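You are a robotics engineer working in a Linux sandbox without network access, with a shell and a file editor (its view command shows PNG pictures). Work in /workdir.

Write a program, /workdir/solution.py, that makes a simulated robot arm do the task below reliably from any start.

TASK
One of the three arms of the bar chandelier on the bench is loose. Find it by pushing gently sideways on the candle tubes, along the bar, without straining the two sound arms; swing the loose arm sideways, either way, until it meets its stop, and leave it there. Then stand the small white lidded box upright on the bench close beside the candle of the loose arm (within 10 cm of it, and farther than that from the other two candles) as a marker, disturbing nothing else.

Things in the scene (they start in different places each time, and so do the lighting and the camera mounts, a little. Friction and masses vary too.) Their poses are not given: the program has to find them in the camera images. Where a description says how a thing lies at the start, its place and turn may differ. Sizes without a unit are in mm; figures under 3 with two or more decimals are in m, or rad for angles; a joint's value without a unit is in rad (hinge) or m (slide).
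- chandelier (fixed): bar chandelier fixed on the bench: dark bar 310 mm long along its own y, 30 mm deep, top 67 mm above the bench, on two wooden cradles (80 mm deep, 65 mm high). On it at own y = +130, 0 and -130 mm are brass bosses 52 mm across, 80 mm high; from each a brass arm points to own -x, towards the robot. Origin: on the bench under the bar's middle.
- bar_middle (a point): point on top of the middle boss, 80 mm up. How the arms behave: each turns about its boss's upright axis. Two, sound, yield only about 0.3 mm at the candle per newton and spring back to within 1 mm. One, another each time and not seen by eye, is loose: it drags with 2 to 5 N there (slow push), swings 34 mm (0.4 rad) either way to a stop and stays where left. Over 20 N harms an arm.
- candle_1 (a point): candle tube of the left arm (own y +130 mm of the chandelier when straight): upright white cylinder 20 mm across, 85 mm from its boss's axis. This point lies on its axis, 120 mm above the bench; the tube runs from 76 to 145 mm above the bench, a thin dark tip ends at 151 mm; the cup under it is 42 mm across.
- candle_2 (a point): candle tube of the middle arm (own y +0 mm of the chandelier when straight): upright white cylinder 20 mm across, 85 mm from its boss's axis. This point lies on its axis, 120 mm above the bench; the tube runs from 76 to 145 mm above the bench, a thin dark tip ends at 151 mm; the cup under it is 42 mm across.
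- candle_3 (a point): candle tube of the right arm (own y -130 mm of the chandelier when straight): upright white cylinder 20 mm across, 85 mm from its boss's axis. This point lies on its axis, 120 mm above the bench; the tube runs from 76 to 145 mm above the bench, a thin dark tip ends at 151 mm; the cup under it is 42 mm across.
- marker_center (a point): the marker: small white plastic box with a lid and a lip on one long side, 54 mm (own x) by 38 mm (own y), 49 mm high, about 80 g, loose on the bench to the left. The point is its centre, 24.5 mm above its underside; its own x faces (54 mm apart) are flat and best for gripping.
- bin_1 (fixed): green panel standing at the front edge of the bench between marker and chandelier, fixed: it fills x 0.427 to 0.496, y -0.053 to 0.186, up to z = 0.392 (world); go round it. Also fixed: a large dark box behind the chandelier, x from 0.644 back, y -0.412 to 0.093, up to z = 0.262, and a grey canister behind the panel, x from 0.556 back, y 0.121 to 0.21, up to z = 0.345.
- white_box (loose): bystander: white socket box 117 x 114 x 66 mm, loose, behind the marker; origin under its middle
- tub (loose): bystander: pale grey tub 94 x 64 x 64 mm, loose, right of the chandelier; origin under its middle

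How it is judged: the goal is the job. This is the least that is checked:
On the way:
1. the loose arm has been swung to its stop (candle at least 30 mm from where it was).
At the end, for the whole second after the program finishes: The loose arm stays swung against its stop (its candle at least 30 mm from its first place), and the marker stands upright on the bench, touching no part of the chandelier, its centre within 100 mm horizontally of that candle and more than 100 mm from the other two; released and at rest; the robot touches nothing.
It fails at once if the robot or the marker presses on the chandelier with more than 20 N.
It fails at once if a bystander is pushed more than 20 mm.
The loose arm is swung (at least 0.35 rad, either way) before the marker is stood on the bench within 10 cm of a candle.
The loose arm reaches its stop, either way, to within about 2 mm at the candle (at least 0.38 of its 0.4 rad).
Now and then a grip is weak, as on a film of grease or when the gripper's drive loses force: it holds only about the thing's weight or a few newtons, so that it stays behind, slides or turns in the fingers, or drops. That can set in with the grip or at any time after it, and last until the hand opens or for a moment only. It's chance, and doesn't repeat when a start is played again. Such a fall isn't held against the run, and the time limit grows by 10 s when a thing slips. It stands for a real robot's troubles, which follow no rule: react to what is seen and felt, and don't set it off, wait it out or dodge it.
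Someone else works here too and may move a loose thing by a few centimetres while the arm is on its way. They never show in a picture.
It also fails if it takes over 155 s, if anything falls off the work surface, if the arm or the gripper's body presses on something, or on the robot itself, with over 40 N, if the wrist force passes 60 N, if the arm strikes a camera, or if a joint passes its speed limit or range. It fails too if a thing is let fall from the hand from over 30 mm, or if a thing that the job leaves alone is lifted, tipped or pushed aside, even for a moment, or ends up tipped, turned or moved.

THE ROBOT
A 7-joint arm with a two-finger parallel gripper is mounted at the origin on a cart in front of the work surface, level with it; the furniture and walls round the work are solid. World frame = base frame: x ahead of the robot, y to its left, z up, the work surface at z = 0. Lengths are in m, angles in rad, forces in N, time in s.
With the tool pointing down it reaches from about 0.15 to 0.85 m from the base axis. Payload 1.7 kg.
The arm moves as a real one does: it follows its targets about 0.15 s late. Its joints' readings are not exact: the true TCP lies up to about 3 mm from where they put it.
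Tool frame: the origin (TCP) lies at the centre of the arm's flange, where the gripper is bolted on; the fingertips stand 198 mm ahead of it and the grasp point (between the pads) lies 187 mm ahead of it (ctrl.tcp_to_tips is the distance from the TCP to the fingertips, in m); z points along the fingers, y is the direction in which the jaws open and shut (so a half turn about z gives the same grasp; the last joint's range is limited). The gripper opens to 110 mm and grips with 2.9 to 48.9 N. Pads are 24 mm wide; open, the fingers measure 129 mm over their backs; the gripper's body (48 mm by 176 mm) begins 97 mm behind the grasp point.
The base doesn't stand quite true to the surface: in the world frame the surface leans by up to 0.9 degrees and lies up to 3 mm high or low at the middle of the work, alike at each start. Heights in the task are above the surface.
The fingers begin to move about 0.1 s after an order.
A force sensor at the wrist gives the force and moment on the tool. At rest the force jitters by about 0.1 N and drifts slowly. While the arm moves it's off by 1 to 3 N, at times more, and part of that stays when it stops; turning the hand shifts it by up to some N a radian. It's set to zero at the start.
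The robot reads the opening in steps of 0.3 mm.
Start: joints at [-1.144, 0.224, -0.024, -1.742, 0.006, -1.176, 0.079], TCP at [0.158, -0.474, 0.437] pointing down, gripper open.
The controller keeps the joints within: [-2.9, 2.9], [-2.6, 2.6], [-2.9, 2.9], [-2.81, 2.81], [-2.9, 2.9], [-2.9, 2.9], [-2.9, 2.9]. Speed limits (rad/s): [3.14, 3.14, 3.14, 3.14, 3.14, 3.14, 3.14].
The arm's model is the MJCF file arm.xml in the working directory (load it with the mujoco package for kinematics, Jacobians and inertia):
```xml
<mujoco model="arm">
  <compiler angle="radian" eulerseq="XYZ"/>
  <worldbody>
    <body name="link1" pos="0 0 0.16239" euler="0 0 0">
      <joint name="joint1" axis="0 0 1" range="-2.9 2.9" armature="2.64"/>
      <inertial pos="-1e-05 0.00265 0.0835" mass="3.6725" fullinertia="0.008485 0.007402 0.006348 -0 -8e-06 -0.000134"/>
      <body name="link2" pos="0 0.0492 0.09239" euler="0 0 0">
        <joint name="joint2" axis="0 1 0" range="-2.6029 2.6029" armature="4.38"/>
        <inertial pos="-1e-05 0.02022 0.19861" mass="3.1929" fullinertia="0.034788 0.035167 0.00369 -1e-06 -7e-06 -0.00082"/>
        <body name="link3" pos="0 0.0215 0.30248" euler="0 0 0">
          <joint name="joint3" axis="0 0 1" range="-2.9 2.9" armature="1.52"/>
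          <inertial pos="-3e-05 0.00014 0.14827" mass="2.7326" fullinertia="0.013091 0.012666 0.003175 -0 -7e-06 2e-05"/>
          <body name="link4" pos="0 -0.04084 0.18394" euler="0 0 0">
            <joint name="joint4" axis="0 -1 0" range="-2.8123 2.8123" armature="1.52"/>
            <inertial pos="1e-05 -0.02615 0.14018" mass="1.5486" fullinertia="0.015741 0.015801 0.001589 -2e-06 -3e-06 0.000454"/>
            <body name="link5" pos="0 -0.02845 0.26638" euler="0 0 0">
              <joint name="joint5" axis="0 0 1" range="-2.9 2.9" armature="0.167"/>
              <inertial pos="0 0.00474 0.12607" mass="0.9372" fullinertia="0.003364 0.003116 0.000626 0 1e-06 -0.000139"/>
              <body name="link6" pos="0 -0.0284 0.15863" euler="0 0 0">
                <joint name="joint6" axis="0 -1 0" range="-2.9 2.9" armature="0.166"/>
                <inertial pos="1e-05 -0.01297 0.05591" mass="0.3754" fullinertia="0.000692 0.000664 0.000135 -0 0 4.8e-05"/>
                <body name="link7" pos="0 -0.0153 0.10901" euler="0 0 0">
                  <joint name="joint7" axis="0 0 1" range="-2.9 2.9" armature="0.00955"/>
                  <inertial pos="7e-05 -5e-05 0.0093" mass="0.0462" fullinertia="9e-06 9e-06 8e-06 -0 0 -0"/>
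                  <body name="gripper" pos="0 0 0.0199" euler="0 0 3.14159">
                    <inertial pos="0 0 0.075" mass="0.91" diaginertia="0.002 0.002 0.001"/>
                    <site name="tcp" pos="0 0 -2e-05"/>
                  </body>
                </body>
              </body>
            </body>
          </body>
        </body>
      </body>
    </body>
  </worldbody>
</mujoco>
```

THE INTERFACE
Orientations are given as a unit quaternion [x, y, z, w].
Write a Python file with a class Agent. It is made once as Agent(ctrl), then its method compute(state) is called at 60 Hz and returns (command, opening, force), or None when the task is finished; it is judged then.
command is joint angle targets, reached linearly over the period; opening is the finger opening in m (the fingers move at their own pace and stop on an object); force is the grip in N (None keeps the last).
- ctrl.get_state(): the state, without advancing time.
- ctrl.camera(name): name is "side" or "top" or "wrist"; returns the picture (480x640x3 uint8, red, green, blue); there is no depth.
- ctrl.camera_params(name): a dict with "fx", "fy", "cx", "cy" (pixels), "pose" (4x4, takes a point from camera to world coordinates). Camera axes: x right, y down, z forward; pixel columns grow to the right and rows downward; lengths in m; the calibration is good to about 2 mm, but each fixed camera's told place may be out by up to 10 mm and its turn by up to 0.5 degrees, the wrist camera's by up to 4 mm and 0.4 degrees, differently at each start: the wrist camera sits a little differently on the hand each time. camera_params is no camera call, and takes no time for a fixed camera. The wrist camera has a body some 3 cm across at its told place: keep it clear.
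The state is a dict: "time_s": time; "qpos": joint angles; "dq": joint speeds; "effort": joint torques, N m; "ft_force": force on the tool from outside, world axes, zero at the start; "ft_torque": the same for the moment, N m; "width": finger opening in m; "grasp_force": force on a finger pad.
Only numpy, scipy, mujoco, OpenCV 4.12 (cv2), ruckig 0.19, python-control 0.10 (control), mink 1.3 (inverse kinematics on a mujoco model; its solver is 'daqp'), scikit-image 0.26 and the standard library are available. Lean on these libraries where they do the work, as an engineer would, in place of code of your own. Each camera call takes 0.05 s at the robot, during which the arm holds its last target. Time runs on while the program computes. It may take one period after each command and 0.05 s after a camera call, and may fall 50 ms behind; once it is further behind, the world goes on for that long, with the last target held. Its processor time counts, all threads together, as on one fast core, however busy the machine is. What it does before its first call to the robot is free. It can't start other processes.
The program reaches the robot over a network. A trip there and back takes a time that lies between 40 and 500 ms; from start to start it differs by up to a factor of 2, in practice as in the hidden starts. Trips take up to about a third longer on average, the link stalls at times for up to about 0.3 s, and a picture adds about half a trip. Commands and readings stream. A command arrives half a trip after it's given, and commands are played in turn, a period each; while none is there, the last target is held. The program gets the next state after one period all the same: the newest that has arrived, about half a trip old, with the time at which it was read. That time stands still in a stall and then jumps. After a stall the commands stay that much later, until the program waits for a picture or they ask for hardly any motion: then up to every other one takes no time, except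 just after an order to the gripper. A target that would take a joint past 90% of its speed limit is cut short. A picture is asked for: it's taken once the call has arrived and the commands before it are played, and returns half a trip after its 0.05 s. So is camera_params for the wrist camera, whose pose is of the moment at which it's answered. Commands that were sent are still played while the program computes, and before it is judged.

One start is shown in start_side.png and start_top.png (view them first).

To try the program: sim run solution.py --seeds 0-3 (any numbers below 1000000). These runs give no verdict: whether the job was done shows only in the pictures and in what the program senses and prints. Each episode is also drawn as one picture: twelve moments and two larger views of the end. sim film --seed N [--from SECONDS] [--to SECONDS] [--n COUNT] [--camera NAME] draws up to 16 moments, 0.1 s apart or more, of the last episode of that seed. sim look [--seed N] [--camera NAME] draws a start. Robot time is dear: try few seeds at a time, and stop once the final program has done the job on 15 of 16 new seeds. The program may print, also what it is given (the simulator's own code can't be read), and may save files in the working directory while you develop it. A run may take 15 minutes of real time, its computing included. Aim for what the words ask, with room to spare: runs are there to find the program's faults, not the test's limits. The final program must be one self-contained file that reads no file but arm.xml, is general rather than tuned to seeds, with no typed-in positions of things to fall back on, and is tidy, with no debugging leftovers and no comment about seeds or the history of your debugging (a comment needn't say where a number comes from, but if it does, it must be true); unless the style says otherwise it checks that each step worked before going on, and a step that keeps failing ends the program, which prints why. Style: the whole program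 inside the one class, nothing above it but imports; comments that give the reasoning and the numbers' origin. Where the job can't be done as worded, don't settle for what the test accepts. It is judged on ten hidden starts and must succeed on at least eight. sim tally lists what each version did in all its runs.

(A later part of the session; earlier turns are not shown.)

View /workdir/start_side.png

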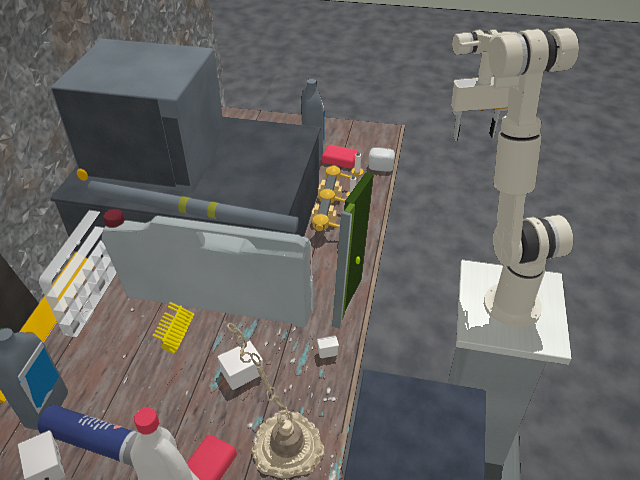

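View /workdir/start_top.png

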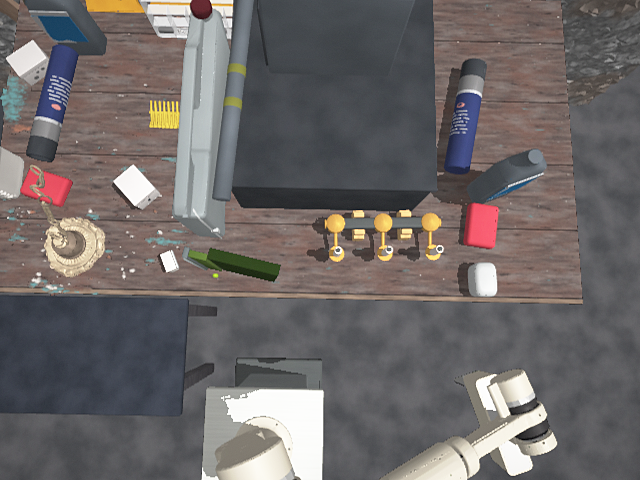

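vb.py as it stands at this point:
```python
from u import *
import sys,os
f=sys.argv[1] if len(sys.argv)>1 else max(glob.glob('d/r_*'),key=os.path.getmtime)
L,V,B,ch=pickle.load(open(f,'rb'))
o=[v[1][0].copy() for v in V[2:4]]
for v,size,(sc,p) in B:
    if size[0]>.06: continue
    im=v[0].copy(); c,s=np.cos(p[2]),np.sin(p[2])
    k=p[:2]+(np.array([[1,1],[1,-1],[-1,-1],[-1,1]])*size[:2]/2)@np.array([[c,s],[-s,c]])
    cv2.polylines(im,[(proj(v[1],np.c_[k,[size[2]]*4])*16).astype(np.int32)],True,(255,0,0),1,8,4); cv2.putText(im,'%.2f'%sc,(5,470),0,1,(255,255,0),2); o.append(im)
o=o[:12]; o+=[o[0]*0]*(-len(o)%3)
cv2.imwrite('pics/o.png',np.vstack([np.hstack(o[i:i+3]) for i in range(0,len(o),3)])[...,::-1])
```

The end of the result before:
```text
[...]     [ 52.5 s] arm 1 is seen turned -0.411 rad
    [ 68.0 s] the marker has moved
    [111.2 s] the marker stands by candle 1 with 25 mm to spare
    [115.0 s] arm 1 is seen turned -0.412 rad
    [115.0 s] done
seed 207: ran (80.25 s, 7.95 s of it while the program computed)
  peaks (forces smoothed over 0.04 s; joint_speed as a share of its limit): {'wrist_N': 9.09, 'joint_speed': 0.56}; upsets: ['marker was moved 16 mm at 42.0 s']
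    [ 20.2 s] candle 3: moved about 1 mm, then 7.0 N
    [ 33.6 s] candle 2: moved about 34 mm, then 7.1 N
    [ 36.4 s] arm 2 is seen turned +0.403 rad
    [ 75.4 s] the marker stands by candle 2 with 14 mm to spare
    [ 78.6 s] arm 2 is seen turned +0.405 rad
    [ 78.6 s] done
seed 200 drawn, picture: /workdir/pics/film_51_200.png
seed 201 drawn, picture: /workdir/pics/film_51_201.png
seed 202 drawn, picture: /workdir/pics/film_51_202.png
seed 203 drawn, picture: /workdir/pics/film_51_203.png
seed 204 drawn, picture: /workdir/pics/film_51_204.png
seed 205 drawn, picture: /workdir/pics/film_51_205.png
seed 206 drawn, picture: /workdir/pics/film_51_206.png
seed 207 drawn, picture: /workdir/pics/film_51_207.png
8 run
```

```bash
cd /workdir; cat > ends.py <<'E'
import cv2,sys,numpy as np,glob,os
o=[]
for s in range(int(sys.argv[1]),int(sys.argv[2])+1):
    im=cv2.imread(max(glob.glob(f'pics/film_*_{s}.png'),key=os.path.getmtime))[675:1125,:600].copy(); im=im[40:330,20:580].copy(); cv2.putText(im,str(s),(5,25),0,.8,(0,255,255),2); o.append(im)
o+=[o[0]*0]*(-len(o)%3)
cv2.imwrite('pics/o.png',np.vstack([np.hstack(o[i:i+3]) for i in range(0,len(o),3)]))
E
python ends.py 200 207
```

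View /workdir/pics/o.png

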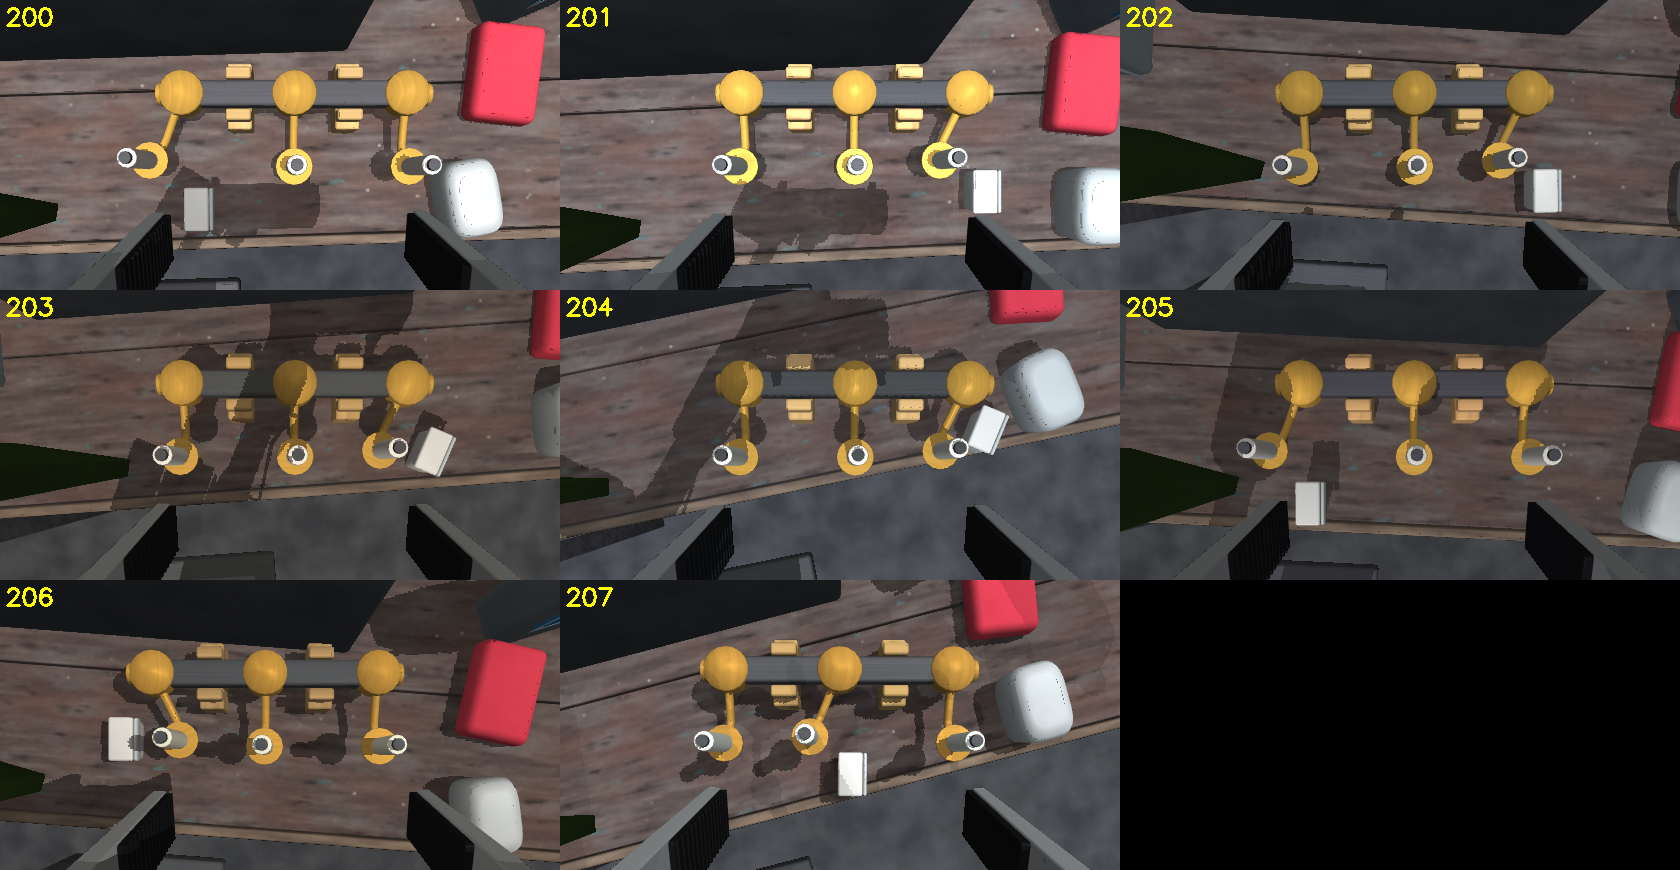

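```bash
cd /workdir; f=$(sim film --seed 204 --from 0 --to 78 --n 4 --camera top | awk '{print $2}'); cp $f pics/o2.png; f=$(sim film --seed 204 --from 59 --to 71 --n 12 --camera wrist | awk '{print $2}'); cp $f pics/o3.png; sim run solution.py --seeds 208-215 | grep -v 'printed\|chandelier at\|drawn' | cut -c1-190; python ends.py 208 215; sim tally | tail -8
```

View /workdir/pics/o.png

View /workdir/pics/o3.png

View /workdir/pics/o2.png

```text
seed 208: ran (88.53 s, 7.64 s of it while the program computed)
  peaks (forces smoothed over 0.04 s; joint_speed as a share of its limit): {'wrist_N': 8.41, 'joint_speed': 0.56}
    [ 30.0 s] candle 3: moved about 35 mm, then 7.0 N
    [ 33.2 s] arm 3 is seen turned -0.394 rad
    [ 82.8 s] the marker stands by candle 3 with 25 mm to spare
    [ 86.7 s] arm 3 is seen turned -0.397 rad
    [ 86.7 s] done
seed 209: ran (130.5 s, 11.6 s of it while the program computed)
  peaks (forces smoothed over 0.04 s; joint_speed as a share of its limit): {'wrist_N': 15.65, 'joint_speed': 0.63}
    [ 22.5 s] candle 3: moved about 1 mm, then 7.0 N
    [ 31.4 s] candle 2: moved about 1 mm, then 7.0 N
    [ 47.7 s] candle 1: moved about 34 mm, then 7.0 N
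    [ 50.9 s] arm 1 is seen turned +0.401 rad
    [ 76.3 s] the grip is weak: taking a new one
    [124.8 s] the marker stands by candle 1 with 17 mm to spare
    [128.7 s] arm 1 is seen turned +0.391 rad
    [128.7 s] done
seed 210: ran (85.18 s, 7.68 s of it while the program computed)
  peaks (forces smoothed over 0.04 s; joint_speed as a share of its limit): {'wrist_N': 8.58, 'joint_speed': 0.68}; upsets: ['marker was moved 23 mm at 44.8 s']
    [ 20.4 s] candle 3: moved about 1 mm, then 7.0 N
    [ 34.3 s] candle 2: moved about 34 mm, then 7.0 N
    [ 37.1 s] arm 2 is seen turned +0.401 rad
    [ 80.5 s] the marker stands by candle 2 with 13 mm to spare
    [ 83.5 s] arm 2 is seen turned +0.403 rad
    [ 83.5 s] done
seed 211: ran (86.48 s, 7.23 s of it while the program computed)
  peaks (forces smoothed over 0.04 s; joint_speed as a share of its limit): {'wrist_N': 8.69, 'joint_speed': 0.56}; upsets: ['marker was moved 22 mm at 39.7 s']
    [ 30.1 s] candle 3: moved about 34 mm, then 7.1 N
    [ 33.4 s] arm 3 is seen turned +0.406 rad
    [ 80.8 s] the marker stands by candle 3 with 25 mm to spare
    [ 84.7 s] arm 3 is seen turned +0.408 rad
    [ 84.7 s] done
seed 212: ran (128.32 s, 10.12 s of it while the program computed)
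  peaks (forces smoothed over 0.04 s; joint_speed as a share of its limit): {'wrist_N': 9.87, 'joint_speed': 0.57}
    [ 29.2 s] candle 3: moved about 34 mm, then 7.0 N
    [ 32.4 s] arm 3 is seen turned +0.407 rad
    [ 58.4 s] the grip is weak: taking a new one
    [122.7 s] the marker stands by candle 3 with 25 mm to spare
    [126.5 s] arm 3 is seen turned +0.408 rad
    [126.5 s] done
seed 213: ran (84.09 s, 7.66 s of it while the program computed)
  peaks (forces smoothed over 0.04 s; joint_speed as a share of its limit): {'wrist_N': 8.38, 'joint_speed': 0.56}
    [ 27.1 s] candle 3: moved about 34 mm, then 7.1 N
    [ 30.1 s] arm 3 is seen turned +0.416 rad
    [ 78.7 s] the marker stands by candle 3 with 25 mm to spare
    [ 82.4 s] arm 3 is seen turned +0.415 rad
    [ 82.4 s] done
seed 214: ran (96.86 s, 7.99 s of it while the program computed)
  peaks (forces smoothed over 0.04 s; joint_speed as a share of its limit): {'wrist_N': 10.0, 'joint_speed': 0.56}; upsets: ['marker was moved 24 mm at 48.6 s']
    [ 22.7 s] candle 3: moved about 1 mm, then 7.0 N
    [ 39.0 s] candle 2: moved about 34 mm, then 7.0 N
    [ 42.2 s] arm 2 is seen turned +0.402 rad
    [ 91.2 s] the marker stands by candle 2 with 22 mm to spare
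    [ 95.1 s] arm 2 is seen turned +0.402 rad
    [ 95.1 s] done
seed 215: ran (94.36 s, 7.97 s of it while the program computed)
  peaks (forces smoothed over 0.04 s; joint_speed as a share of its limit): {'wrist_N': 10.8, 'joint_speed': 0.56}; upsets: ['marker was moved 25 mm at 48.5 s']
    [ 22.5 s] candle 3: moved about 1 mm, then 7.0 N
    [ 38.6 s] candle 2: moved about 34 mm, then 7.0 N
    [ 41.8 s] arm 2 is seen turned +0.405 rad
    [ 88.8 s] the marker stands by candle 2 with 16 mm to spare
    [ 92.6 s] arm 2 is seen turned +0.404 rad
    [ 92.6 s] done
8 run
version 1, grab.py: 8 runs, on seeds 0-7; peak wrist force 0 N, highest fall 0 mm, largest shift of a thing to be left alone 0 mm
version 2, ex.py: 1 runs, on seeds 21; peak wrist force 1 N, highest fall 0 mm, largest shift of a thing to be left alone 0 mm
version 3, ex2.py: 1 runs, on seeds 21; peak wrist force 10 N, highest fall 0 mm, largest shift of a thing to be left alone 0 mm
version 4, ex3.py: 1 runs, on seeds 0; peak wrist force 20 N, highest fall 0 mm, largest shift of a thing to be left alone 0 mm
version 5, dev.py: 27 runs, on seeds 0-1,19,21,23,26,33,42,100-107; peak wrist force 12 N, highest fall 0 mm, largest shift of a thing to be left alone 0 mm
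version 6, inj.py: 4 runs, on seeds 100-101; peak wrist force 21 N, highest fall 25 mm, largest shift of a thing to be left alone 0 mm
version 7, dev.py: 1 runs, on seeds 103; peak wrist force 10 N, highest fall 0 mm, largest shift of a thing to be left alone 0 mm
version 8, solution.py as it stands: 16 runs, on seeds 200-215; peak wrist force 16 N, highest fall 0 mm, largest shift of a thing to be left alone 0 mm
```

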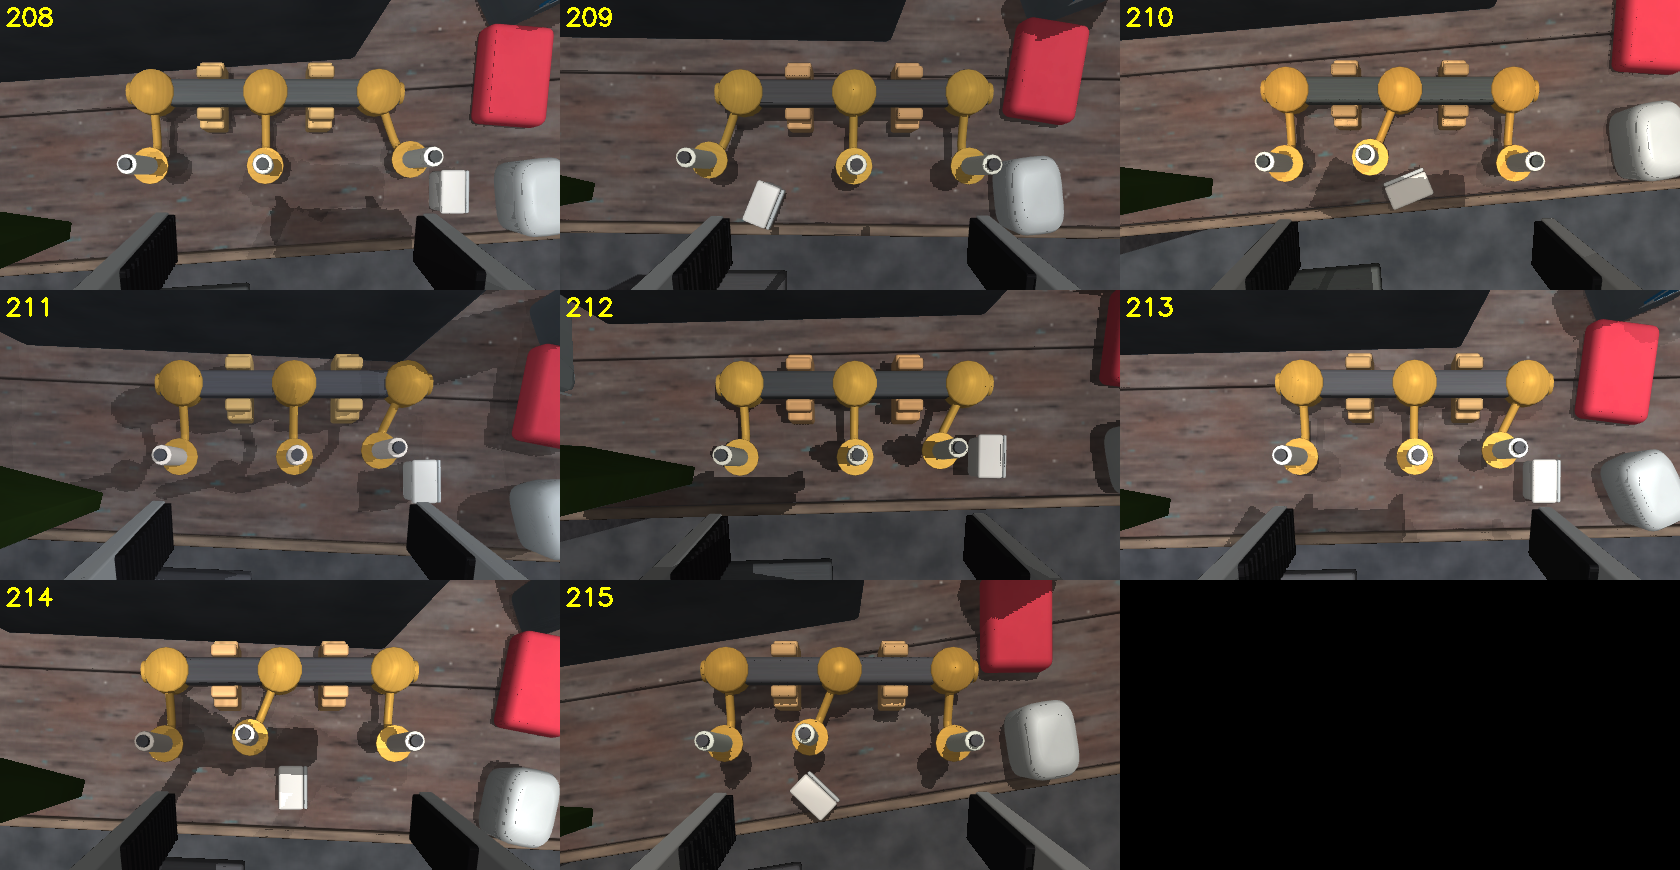

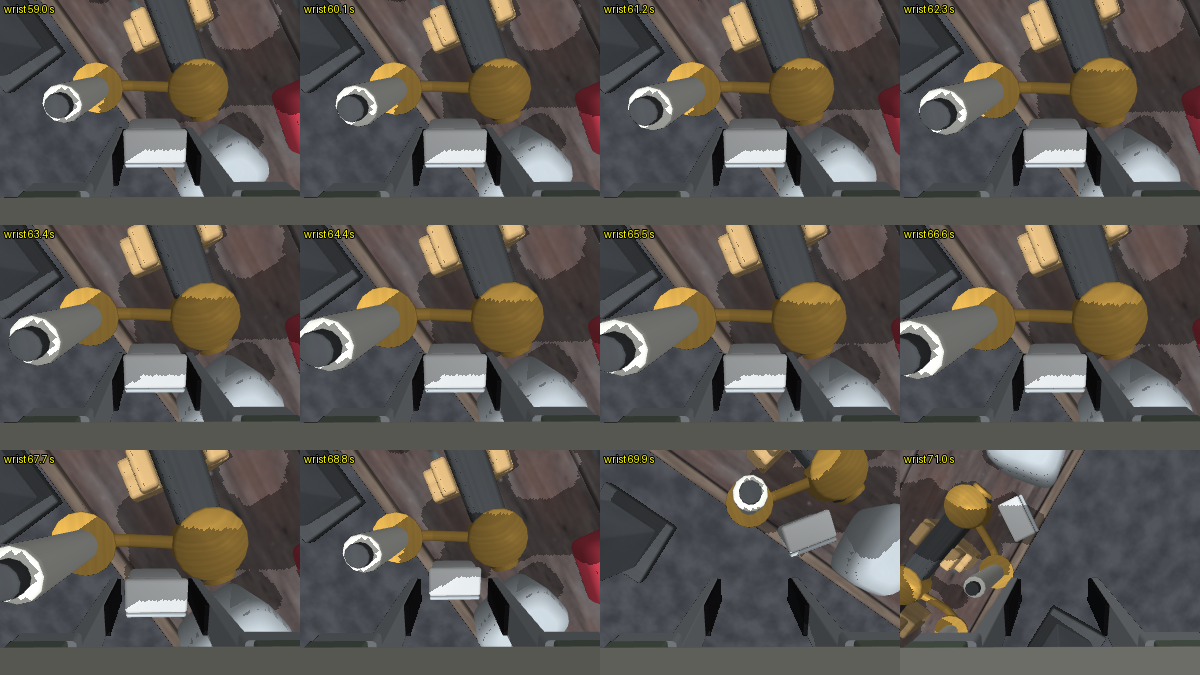

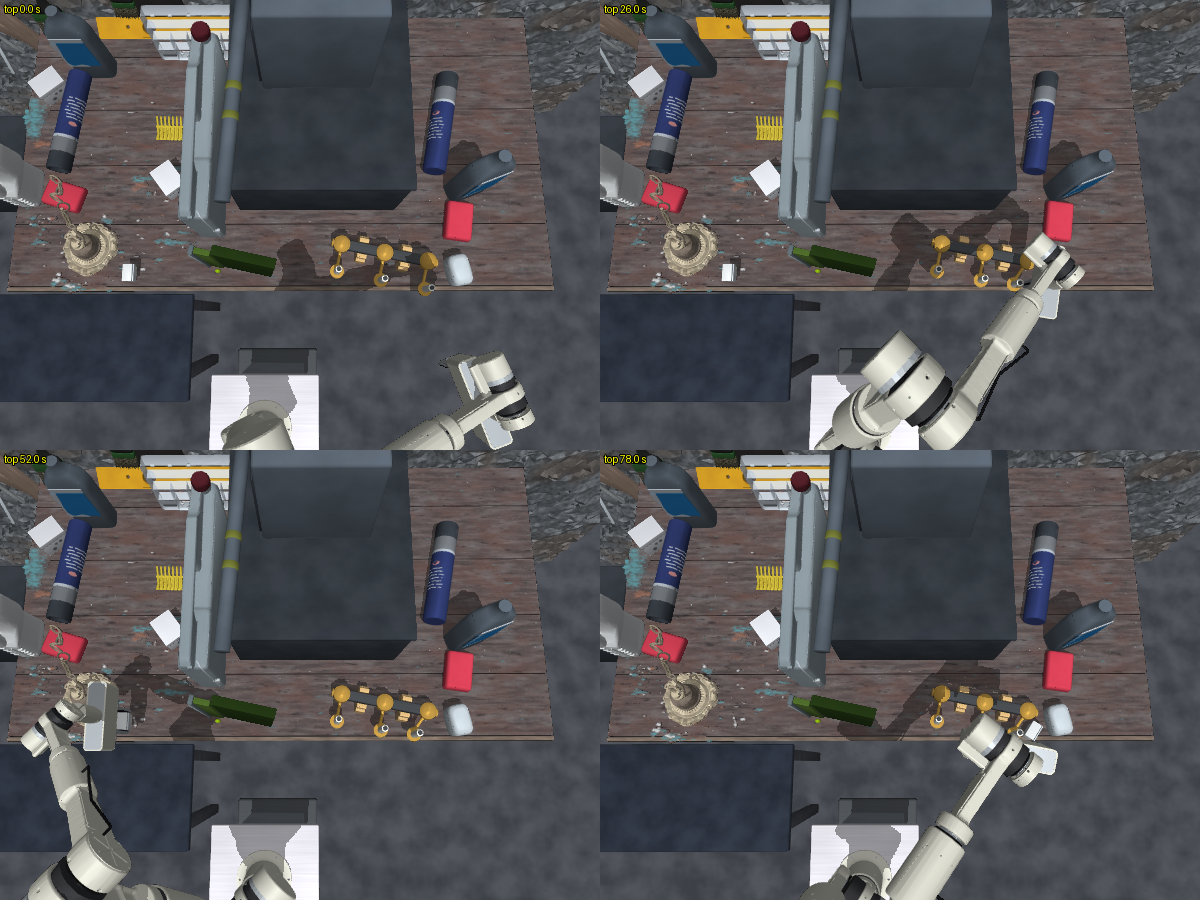

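```bash
cd /workdir; a=$(sim film --seed 209 --from 73.6 --to 77 --n 4 --camera wrist | awk '{print $2}'); b=$(sim film --seed 212 --from 55.6 --to 59 --n 4 --camera wrist | awk '{print $2}'); python -c "
import cv2,numpy as np
cv2.imwrite('pics/o.png',np.hstack([cv2.imread('$a'),cv2.imread('$b')]))"; grep -n -i 'seed\|debug' solution.py; head -13 solution.py
```

View /workdir/pics/o.png

```text
import heapq
import itertools
from collections import deque

import cv2
import mink
import mujoco
import numpy as np
from scipy import interpolate, ndimage, optimize
from scipy.spatial.transform import Rotation


class Agent:
```

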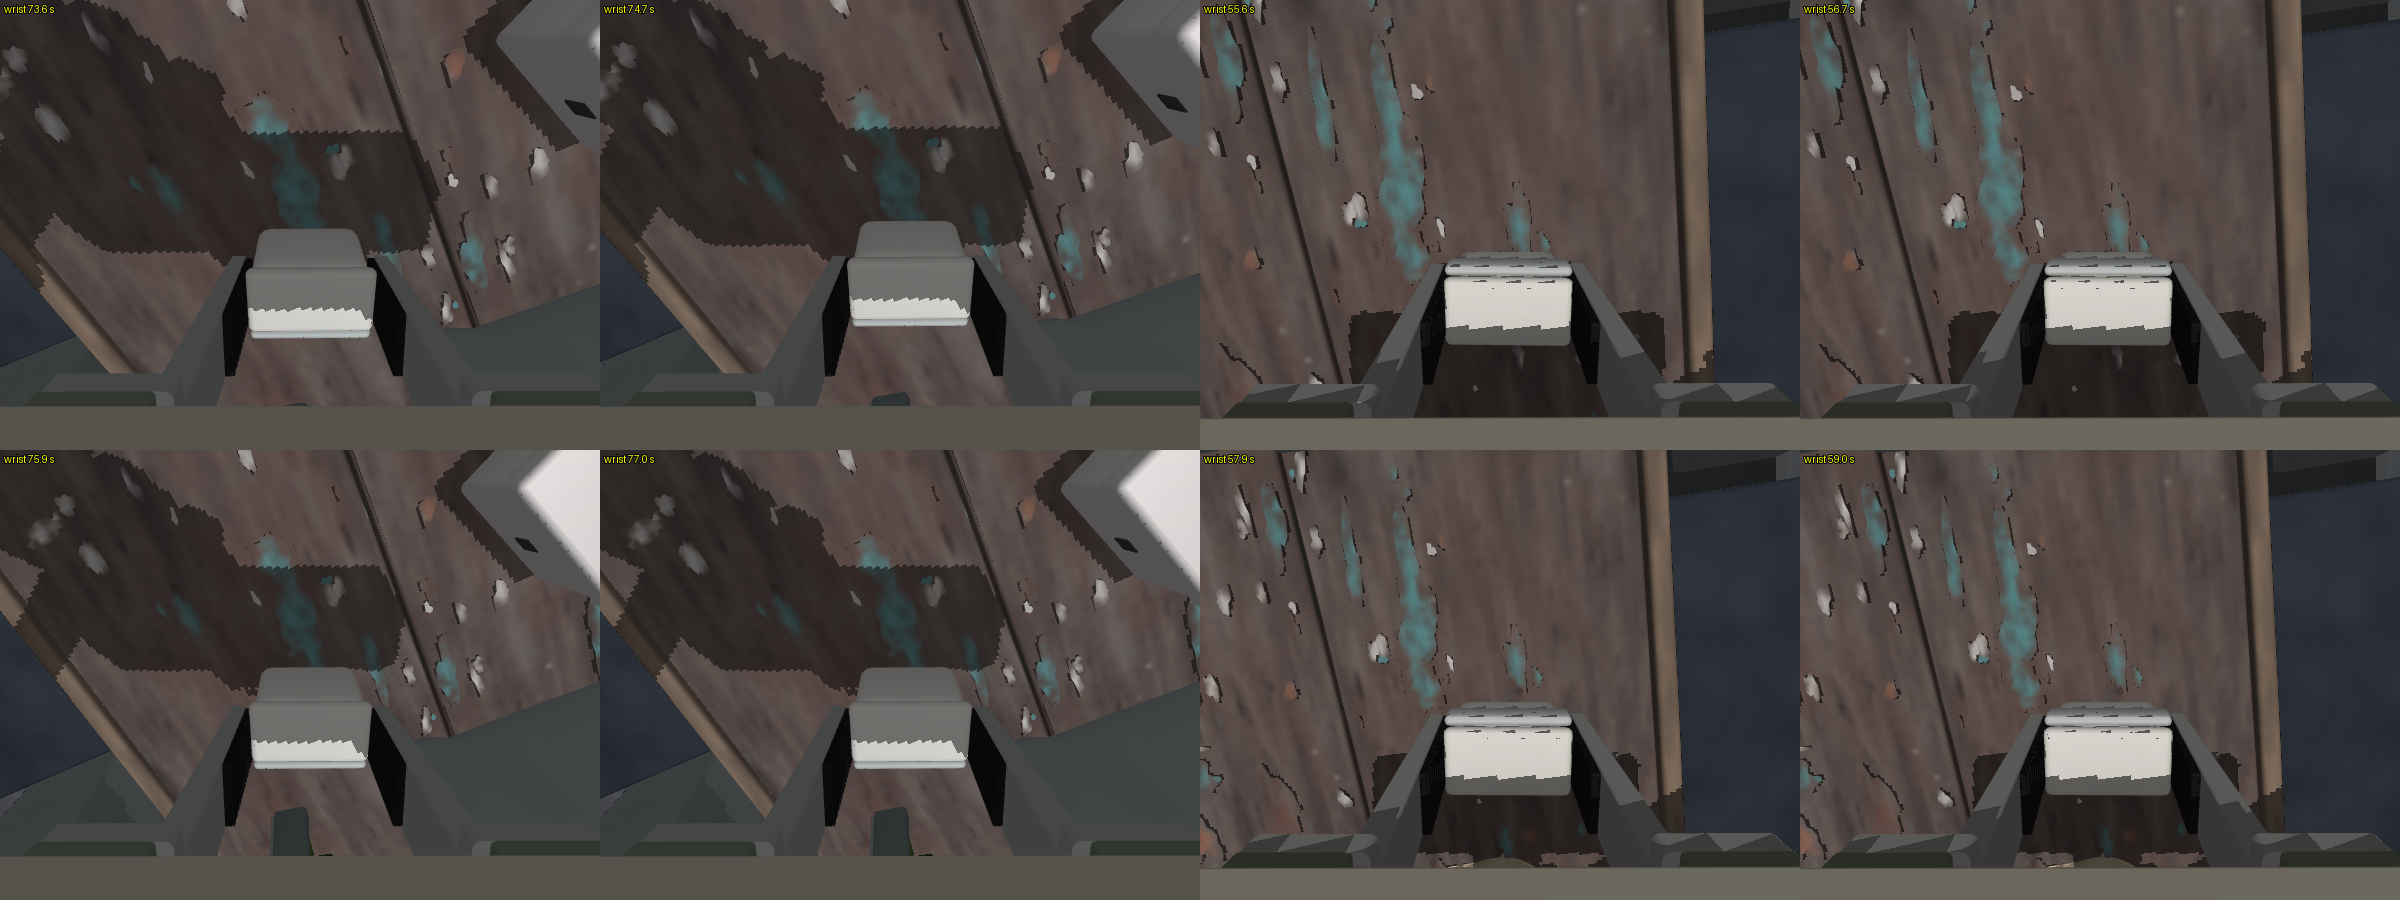

